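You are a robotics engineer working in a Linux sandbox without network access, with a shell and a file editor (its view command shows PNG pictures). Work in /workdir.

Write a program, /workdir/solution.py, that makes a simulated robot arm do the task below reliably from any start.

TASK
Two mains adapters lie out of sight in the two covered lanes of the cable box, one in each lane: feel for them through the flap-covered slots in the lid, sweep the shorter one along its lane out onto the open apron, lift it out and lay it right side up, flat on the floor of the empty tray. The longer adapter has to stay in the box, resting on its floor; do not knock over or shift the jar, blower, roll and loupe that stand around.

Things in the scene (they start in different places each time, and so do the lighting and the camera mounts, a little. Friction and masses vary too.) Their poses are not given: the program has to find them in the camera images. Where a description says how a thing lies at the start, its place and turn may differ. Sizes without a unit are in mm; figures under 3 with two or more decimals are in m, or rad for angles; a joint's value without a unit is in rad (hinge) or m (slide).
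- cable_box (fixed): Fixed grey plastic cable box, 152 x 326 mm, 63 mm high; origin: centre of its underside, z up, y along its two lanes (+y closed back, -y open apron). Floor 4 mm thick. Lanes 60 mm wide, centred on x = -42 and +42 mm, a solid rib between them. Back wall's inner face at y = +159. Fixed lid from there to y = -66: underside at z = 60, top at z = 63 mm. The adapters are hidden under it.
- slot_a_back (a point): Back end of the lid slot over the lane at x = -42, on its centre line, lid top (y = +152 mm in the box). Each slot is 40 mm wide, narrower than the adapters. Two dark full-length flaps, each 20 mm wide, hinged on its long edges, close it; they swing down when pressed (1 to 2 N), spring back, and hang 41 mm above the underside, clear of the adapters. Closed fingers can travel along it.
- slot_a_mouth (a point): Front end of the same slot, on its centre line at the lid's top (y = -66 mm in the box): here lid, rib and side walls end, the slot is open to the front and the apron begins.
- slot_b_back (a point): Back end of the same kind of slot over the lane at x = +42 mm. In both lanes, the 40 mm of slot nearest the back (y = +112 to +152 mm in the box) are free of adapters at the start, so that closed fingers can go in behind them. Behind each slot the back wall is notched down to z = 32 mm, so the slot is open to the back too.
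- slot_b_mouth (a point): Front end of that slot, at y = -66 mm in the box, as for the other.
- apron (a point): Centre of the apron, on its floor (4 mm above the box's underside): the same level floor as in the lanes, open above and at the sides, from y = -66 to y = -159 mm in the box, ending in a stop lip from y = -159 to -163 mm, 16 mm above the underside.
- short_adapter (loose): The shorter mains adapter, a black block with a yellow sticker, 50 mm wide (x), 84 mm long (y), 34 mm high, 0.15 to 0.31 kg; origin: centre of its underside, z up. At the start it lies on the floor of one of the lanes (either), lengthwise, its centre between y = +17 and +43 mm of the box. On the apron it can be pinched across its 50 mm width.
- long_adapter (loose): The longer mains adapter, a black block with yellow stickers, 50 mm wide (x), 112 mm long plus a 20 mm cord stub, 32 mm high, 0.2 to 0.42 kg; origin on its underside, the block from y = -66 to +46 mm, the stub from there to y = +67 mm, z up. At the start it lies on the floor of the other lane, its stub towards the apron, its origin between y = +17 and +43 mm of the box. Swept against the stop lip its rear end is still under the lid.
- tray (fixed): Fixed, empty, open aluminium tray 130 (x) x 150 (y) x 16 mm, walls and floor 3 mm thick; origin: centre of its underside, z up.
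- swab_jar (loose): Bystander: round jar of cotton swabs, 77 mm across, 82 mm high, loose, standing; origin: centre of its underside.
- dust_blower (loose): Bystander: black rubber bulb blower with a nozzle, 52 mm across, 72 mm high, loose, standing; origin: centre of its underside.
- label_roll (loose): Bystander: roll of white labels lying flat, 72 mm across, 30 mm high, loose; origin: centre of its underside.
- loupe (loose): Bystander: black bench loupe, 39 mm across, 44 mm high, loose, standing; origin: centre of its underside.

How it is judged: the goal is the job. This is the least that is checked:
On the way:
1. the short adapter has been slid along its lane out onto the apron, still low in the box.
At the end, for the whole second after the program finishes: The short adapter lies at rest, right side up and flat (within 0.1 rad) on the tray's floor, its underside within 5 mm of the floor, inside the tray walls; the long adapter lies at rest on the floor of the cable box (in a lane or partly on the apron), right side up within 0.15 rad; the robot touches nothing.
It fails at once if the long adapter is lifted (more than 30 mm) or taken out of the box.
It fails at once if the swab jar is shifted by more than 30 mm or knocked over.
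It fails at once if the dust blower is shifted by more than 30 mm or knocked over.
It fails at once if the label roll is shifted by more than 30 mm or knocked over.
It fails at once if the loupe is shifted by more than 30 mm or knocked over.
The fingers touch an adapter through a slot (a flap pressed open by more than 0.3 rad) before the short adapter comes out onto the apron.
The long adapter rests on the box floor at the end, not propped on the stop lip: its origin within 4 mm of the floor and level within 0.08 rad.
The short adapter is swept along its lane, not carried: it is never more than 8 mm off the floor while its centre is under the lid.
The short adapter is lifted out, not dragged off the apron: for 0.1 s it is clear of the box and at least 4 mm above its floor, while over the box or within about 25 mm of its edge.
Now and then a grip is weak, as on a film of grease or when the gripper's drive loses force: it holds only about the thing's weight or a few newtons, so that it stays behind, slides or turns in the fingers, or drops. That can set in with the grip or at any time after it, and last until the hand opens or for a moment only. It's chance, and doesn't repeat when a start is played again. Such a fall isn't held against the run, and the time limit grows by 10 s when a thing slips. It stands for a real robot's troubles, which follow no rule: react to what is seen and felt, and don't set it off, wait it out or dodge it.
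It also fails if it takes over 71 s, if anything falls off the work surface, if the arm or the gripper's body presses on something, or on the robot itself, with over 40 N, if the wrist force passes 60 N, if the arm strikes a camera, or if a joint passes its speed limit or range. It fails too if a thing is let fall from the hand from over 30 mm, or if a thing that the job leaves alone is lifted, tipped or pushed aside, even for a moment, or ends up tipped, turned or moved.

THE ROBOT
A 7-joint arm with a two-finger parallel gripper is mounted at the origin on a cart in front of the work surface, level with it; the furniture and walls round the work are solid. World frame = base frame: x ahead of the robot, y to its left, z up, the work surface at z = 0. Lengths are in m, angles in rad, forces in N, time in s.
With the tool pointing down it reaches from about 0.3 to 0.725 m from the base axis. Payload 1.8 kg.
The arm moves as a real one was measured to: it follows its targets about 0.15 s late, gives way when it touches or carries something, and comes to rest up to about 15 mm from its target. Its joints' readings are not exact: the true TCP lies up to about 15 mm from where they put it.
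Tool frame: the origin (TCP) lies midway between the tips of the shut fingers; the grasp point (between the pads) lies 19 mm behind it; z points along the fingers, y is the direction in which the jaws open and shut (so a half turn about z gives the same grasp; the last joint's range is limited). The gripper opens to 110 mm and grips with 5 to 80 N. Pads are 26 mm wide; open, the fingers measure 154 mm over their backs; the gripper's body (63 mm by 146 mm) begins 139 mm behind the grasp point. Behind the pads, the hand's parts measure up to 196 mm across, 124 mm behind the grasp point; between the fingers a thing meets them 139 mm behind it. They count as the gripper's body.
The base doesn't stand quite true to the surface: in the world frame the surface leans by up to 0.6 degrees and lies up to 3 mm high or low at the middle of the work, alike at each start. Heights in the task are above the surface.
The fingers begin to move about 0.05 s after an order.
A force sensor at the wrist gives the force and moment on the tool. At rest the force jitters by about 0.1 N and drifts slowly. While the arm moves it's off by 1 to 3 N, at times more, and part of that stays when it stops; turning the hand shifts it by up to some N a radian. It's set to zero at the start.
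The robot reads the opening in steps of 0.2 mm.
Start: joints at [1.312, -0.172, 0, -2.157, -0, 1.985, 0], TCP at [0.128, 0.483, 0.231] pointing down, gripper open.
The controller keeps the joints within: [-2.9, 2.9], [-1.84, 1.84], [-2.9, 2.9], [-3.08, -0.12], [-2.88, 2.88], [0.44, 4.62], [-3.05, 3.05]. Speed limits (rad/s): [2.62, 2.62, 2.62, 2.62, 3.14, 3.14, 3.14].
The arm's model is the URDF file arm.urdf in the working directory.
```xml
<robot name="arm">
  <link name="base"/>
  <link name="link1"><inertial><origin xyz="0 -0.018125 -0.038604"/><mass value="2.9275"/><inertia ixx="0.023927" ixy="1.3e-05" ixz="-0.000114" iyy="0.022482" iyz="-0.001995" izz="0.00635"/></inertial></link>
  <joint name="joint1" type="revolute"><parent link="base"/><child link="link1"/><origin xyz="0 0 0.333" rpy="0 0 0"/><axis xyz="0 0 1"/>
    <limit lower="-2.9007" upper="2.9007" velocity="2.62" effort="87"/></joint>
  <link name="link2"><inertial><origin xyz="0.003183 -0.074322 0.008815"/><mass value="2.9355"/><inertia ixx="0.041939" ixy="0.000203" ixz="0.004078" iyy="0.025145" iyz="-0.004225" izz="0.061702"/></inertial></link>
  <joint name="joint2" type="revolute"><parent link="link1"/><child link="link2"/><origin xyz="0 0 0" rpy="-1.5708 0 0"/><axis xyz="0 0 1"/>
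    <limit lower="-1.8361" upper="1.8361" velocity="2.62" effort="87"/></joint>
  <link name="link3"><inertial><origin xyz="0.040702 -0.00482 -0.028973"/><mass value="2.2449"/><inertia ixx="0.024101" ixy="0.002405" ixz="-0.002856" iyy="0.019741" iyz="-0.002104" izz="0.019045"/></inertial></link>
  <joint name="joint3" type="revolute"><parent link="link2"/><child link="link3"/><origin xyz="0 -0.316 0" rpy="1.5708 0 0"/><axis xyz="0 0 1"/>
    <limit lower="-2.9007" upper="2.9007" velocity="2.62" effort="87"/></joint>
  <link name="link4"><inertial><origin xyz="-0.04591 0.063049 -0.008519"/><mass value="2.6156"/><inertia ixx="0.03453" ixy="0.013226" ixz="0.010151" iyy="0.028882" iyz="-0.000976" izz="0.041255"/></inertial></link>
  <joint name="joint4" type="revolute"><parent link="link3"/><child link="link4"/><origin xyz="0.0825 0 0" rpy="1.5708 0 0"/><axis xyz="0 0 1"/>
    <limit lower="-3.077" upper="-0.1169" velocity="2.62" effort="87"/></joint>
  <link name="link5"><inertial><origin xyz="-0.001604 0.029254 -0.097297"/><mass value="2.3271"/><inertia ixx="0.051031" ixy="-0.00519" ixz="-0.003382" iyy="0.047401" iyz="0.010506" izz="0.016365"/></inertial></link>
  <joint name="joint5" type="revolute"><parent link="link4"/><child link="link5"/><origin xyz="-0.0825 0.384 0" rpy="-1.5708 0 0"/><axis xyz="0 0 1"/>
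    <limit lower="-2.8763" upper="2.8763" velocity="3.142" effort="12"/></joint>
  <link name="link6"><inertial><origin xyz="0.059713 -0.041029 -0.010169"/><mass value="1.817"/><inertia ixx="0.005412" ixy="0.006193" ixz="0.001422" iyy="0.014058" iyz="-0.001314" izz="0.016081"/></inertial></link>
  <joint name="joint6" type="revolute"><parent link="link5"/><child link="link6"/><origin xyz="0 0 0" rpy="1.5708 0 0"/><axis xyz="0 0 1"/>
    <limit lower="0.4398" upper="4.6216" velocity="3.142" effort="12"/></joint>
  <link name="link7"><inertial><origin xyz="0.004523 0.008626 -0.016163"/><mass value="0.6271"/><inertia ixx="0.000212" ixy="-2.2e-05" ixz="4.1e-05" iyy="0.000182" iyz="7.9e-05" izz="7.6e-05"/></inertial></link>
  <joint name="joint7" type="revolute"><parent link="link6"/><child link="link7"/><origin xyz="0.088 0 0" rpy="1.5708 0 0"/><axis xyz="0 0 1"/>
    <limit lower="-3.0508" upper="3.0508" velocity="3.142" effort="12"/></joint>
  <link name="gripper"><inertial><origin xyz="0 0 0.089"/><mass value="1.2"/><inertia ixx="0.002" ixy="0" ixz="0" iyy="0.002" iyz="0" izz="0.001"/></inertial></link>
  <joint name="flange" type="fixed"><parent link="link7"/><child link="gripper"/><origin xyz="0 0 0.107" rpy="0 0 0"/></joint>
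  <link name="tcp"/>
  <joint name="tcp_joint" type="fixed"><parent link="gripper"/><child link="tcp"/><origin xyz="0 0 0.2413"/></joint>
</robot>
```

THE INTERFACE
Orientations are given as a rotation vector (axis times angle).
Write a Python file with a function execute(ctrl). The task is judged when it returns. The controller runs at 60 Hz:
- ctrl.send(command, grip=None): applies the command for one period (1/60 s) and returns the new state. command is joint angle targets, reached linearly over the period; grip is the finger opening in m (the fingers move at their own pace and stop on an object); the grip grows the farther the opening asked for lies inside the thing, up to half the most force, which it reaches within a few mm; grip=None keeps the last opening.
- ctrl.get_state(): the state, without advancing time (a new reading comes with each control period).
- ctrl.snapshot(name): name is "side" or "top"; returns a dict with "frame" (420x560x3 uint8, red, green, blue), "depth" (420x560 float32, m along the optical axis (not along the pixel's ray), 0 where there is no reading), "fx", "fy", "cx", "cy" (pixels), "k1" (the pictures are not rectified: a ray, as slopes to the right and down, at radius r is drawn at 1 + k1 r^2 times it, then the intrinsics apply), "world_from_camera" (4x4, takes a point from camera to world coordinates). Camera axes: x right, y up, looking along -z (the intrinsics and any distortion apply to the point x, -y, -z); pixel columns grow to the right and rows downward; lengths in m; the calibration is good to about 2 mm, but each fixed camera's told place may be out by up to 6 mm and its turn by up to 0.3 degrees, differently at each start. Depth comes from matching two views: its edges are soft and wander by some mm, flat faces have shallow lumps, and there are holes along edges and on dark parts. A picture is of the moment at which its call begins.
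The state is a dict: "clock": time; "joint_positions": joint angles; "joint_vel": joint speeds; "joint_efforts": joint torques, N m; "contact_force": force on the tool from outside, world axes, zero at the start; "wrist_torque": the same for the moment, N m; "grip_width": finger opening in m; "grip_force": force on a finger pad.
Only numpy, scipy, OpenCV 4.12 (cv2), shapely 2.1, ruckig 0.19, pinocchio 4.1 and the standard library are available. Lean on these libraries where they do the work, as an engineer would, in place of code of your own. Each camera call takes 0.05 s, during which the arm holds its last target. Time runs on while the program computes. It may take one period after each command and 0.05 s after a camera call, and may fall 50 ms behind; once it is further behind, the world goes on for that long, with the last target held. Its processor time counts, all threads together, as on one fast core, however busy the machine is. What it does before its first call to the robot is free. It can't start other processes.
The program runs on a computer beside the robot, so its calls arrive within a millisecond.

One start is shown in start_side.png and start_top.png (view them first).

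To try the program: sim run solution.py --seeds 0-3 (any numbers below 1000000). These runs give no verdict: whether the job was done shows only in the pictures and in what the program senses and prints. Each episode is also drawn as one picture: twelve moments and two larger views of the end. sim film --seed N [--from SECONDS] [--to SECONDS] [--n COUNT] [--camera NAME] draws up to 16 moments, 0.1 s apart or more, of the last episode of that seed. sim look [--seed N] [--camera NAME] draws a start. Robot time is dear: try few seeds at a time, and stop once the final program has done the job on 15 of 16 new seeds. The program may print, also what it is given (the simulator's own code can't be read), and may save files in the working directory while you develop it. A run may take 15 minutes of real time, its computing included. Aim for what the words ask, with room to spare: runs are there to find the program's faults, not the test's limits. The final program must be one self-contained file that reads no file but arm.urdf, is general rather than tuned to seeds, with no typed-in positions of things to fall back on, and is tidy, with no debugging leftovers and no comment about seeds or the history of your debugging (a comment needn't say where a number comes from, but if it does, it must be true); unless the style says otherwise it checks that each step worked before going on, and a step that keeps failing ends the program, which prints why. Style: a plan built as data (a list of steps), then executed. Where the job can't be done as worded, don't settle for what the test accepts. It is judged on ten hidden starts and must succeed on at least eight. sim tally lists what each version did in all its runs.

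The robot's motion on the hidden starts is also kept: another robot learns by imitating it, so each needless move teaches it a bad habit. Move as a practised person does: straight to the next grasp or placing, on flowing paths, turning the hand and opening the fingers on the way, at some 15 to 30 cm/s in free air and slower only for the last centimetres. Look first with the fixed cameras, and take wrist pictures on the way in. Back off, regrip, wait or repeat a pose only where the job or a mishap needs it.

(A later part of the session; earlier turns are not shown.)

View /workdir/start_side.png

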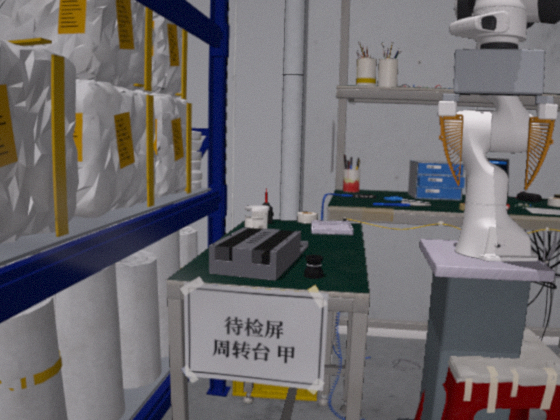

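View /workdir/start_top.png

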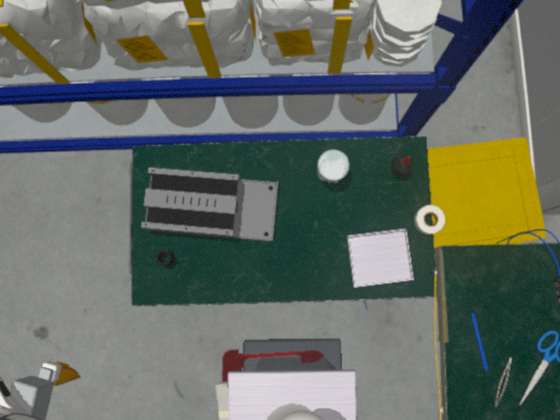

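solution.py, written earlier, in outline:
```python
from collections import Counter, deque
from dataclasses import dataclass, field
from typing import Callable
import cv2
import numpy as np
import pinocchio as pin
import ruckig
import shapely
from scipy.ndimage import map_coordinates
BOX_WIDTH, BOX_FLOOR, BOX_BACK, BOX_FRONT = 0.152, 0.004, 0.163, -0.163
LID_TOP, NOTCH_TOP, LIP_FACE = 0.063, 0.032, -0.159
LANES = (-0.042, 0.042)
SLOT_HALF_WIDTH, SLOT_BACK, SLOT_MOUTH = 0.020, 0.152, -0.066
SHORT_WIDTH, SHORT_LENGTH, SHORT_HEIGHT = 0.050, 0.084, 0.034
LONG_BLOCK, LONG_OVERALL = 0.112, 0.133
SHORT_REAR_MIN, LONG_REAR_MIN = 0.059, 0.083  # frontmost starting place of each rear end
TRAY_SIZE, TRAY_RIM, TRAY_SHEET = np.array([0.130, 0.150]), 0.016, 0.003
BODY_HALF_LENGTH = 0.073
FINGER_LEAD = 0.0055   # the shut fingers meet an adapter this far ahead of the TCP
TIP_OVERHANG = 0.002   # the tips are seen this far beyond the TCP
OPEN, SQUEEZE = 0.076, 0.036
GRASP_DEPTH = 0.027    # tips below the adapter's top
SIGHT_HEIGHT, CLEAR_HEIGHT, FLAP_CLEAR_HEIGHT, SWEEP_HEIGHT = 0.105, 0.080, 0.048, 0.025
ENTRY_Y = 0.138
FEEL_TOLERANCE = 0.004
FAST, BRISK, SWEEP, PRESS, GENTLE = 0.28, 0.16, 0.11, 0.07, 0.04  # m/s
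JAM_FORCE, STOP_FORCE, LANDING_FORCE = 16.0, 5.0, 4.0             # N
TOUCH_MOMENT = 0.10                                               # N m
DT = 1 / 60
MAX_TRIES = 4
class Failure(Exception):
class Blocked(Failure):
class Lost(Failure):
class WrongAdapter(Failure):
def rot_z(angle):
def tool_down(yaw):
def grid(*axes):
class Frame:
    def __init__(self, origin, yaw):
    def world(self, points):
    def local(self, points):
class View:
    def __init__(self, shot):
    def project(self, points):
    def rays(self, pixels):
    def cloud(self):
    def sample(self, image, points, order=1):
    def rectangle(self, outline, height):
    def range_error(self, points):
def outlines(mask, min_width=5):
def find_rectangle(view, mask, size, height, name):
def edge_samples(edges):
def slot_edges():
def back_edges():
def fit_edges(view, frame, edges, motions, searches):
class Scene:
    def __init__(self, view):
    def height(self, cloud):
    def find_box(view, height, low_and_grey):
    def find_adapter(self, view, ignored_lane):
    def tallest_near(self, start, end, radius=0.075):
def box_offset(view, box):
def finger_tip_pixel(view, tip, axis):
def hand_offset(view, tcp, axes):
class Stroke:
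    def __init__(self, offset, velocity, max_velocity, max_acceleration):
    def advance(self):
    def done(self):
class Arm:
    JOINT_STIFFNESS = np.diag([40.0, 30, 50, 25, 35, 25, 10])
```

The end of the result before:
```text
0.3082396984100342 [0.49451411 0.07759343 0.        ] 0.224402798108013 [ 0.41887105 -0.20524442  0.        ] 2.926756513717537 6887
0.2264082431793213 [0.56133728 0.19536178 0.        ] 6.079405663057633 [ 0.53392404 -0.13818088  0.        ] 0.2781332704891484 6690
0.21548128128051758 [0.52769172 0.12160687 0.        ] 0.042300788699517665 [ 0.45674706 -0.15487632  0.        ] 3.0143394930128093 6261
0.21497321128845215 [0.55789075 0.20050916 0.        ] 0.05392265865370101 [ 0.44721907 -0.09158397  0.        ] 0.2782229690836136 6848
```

```bash
cd /workdir; python3 - <<'E'
import sys,pickle,glob,time
from solution import *
sn=sorted(glob.glob('dev/snap*'))
for f,g in zip(sn,sorted(glob.glob('dev/e2_*'))):
    s=Scene(View(pickle.load(open(f,'rb'))['top'][0]))
    a=s.find_adapter(View(pickle.load(open(g,'rb'))['top']),-.042);print(' adapter',s.box.local(a.origin),a.yaw-s.box.yaw)
    t=time.time();print([s.tallest_near(s.box.world([x,-.117,0]),s.tray.origin) for x in LANES],time.time()-t)
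E
cat > dev/go.sh <<'E'
cd /workdir; cat solution.py dev/hook.py > dev/run.py; sim run dev/run.py --seeds $1 | grep -v drawn
E
bash dev/go.sh 0-3; ls pics | grep film
```

```text
seed 0: ran (27.02 s, 0.17 s of it while the program computed)
  peaks (forces smoothed over 0.04 s; joint_speed as a share of its limit): {'wrist_N': 52.22, 'joint_speed': 0.51}
  printed:
    lane at x = -42 mm: rear end felt at y = 83 mm
    lane at x = +42 mm: rear end felt at y = 87 mm
    'enter the chosen slot' failed: the fingers do not pass the flaps; going on from 'approach'
    lane at x = -42 mm: rear end felt at y = 83 mm
    'sweep' failed: this adapter stops with its rear end under the lid; going on from 'change to the chosen slot'
    lane at x = +42 mm: rear end felt at y = 87 mm
    'leave the slot' failed: a flap has caught the fingers; going on from 'leave the slot'
    'leave the slot' failed: a flap has caught the fingers; going on from 'leave the slot'
    'leave the slot' failed: a flap has caught the fingers; going on from 'leave the slot'
    giving up at 'leave the slot': a flap has caught the fingers
    survey@0.0[-414, 305, 229] approach@2.3[-44, 145, 105] sight the@2.3[-45, 144, 93] enter the@3.5[-41, 141, 36] feel in t@5.0[-40, 88, 25] change to@6.6[32, 142, 80] enter the@7.5[42, 140, 35] feel in t@8.9[43, 93, 24] change to@10.4[36, 123, 56] enter the@10.5[36, 123, 56] approach@11.4[-50, 120, 118] sight the@11.4[-50, 120, 120] enter the@12.7[-41, 117, 40] feel in t@13.8[-42, 84, 28] sweep@15.5[-43, -44, 28] change to@17.3[37, 120, 79] enter the@18.2[42, 123, 34] feel in t@19.2[42, 89, 24] sweep@21.5[41, -67, 24] leave the@22.5[41, -66, 26] leave the@23.6[41, -66, 26] leave the@24.7[41, -66, 26] leave the@25.7[41, -66, 26]
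    offset [ -1.2  -0.3 -10.4] held 0.0 box [0.558 0.2   0.   ] in tray [201.8 129.2  38. ]
seed 1: ran (20.6 s, 0.27 s of it while the program computed)
  peaks (forces smoothed over 0.04 s; joint_speed as a share of its limit): {'wrist_N': 12.04, 'joint_speed': 0.59}
  printed:
    lane at x = -42 mm: rear end felt at y = 87 mm
    lane at x = +42 mm: rear end felt at y = 64 mm
    'check' failed: the short adapter has fallen onto its side or end; going on from 'check'
    'check' failed: the short adapter has fallen onto its side or end; going on from 'check'
    'check' failed: the short adapter has fallen onto its side or end; going on from 'check'
    giving up at 'check': the short adapter has fallen onto its side or end
    survey@0.0[-267, 477, 229] approach@2.4[-44, 146, 106] sight the@2.4[-56, 156, 97] enter the@3.6[-41, 140, 35] feel in t@5.0[-41, 93, 25] change to@6.6[33, 143, 80] enter the@7.5[41, 140, 34] feel in t@9.5[42, 69, 23] sweep@11.7[40, -69, 24] leave the@12.5[41, -50, 62] reach@13.5[42, -106, 80] straddle@14.7[42, -117, 11] grip@14.8[42, -117, 11] lift@15.2[42, -117, 27] carry@16.4[-120, -245, 45] lower@17.3[-136, -258, 8] open@17.4[-135, -259, 7] withdraw@19.1[-301, -230, 149] check@19.1[-301, -230, 149] check@19.1[-301, -230, 149] check@19.1[-301, -230, 149] check@19.1[-301, -230, 149]
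    offset [-14.1   7.2  -8.9] held 0.048222 box [0.495 0.078 0.   ] in tray [-101.3 -204.9   38. ]
seed 2: ran (18.22 s, 0.12 s of it while the program computed)
  peaks (forces smoothed over 0.04 s; joint_speed as a share of its limit): {'wrist_N': 20.38, 'joint_speed': 0.35}
  printed:
    lane at x = -42 mm: rear end felt at y = 83 mm
    lane at x = +42 mm: rear end felt at y = 80 mm
    'leave the slot' failed: a flap has caught the fingers; going on from 'leave the slot'
    'leave the slot' failed: a flap has caught the fingers; going on from 'leave the slot'
    'leave the slot' failed: a flap has caught the fingers; going on from 'leave the slot'
    giving up at 'leave the slot': a flap has caught the fingers
    survey@0.0[-483, 194, 229] approach@2.4[-43, 145, 105] sight the@2.4[-46, 145, 92] enter the@3.6[-42, 140, 36] feel in t@5.1[-41, 88, 25] change to@6.7[32, 142, 80] enter the@7.6[41, 140, 35] feel in t@9.2[43, 85, 24] sweep@11.5[43, -69, 25] leave the@12.8[41, -66, 33] leave the@14.2[41, -63, 33] leave the@15.6[41, -61, 32] leave the@16.9[41, -58, 32]
    offset [ -2.5   0.5 -12.7] held 0.0 box [0.561 0.195 0.   ] in tray [101.1 190.2  38. ]
seed 3: ran (22.2 s, 0.12 s of it while the program computed)
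  peaks (forces smoothed over 0.04 s; joint_speed as a share of its limit): {'wrist_N': 10.28, 'joint_speed': 0.59}
  printed:
    lane at x = -42 mm: rear end felt at y = 77 mm
    'sweep' failed: this adapter stops with its rear end under the lid; going on from 'change to the chosen slot'
    lane at x = +42 mm: rear end felt at y = 68 mm
    'check' failed: the short adapter has fallen onto its side or end; going on from 'check'
    'check' failed: the short adapter has fallen onto its side or end; going on from 'check'
    'check' failed: the short adapter has fallen onto its side or end; going on from 'check'
    giving up at 'check': the short adapter has fallen onto its side or end
    survey@0.0[-384, 379, 229] approach@2.3[-44, 145, 105] sight the@2.3[-53, 143, 93] enter the@3.5[-41, 141, 36] feel in t@5.1[-41, 83, 26] sweep@6.6[-41, -41, 26] change to@8.5[36, 138, 79] enter the@9.4[41, 140, 35] feel in t@11.3[41, 73, 24] sweep@13.3[43, -66, 24] leave the@14.1[43, -51, 64] reach@15.2[43, -106, 79] straddle@16.3[41, -114, 11] grip@16.5[42, -114, 11] lift@16.9[42, -114, 27] carry@17.9[-70, -254, 45] lower@18.9[-83, -271, 8] open@19.0[-82, -271, 7] withdraw@20.7[-262, -288, 149] check@20.7[-262, -288, 149] check@20.7[-262, -288, 149] check@20.7[-262, -288, 149] check@20.7[-262, -288, 149]
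    offset [ -8.4  -2.5 -12. ] held 0.048222 box [0.528 0.122 0.   ] in tray [ -96.1 -178.1   38. ]
4 run
film_10_2.png
film_12_1.png
film_12_2.png
film_16_0.png
film_16_1.png
film_16_2.png
film_16_3.png
film_7_0.png
film_7_1.png
film_7_2.png
film_9_1.png
film_9_2.png
Traceback (most recent call last):
  File "<stdin>", line 6, in <module>
  File "/workdir/solution.py", line 267, in find_adapter
    raise Failure("the short adapter has fallen onto its side or end")
solution.Failure: the short adapter has fallen onto its side or end
```

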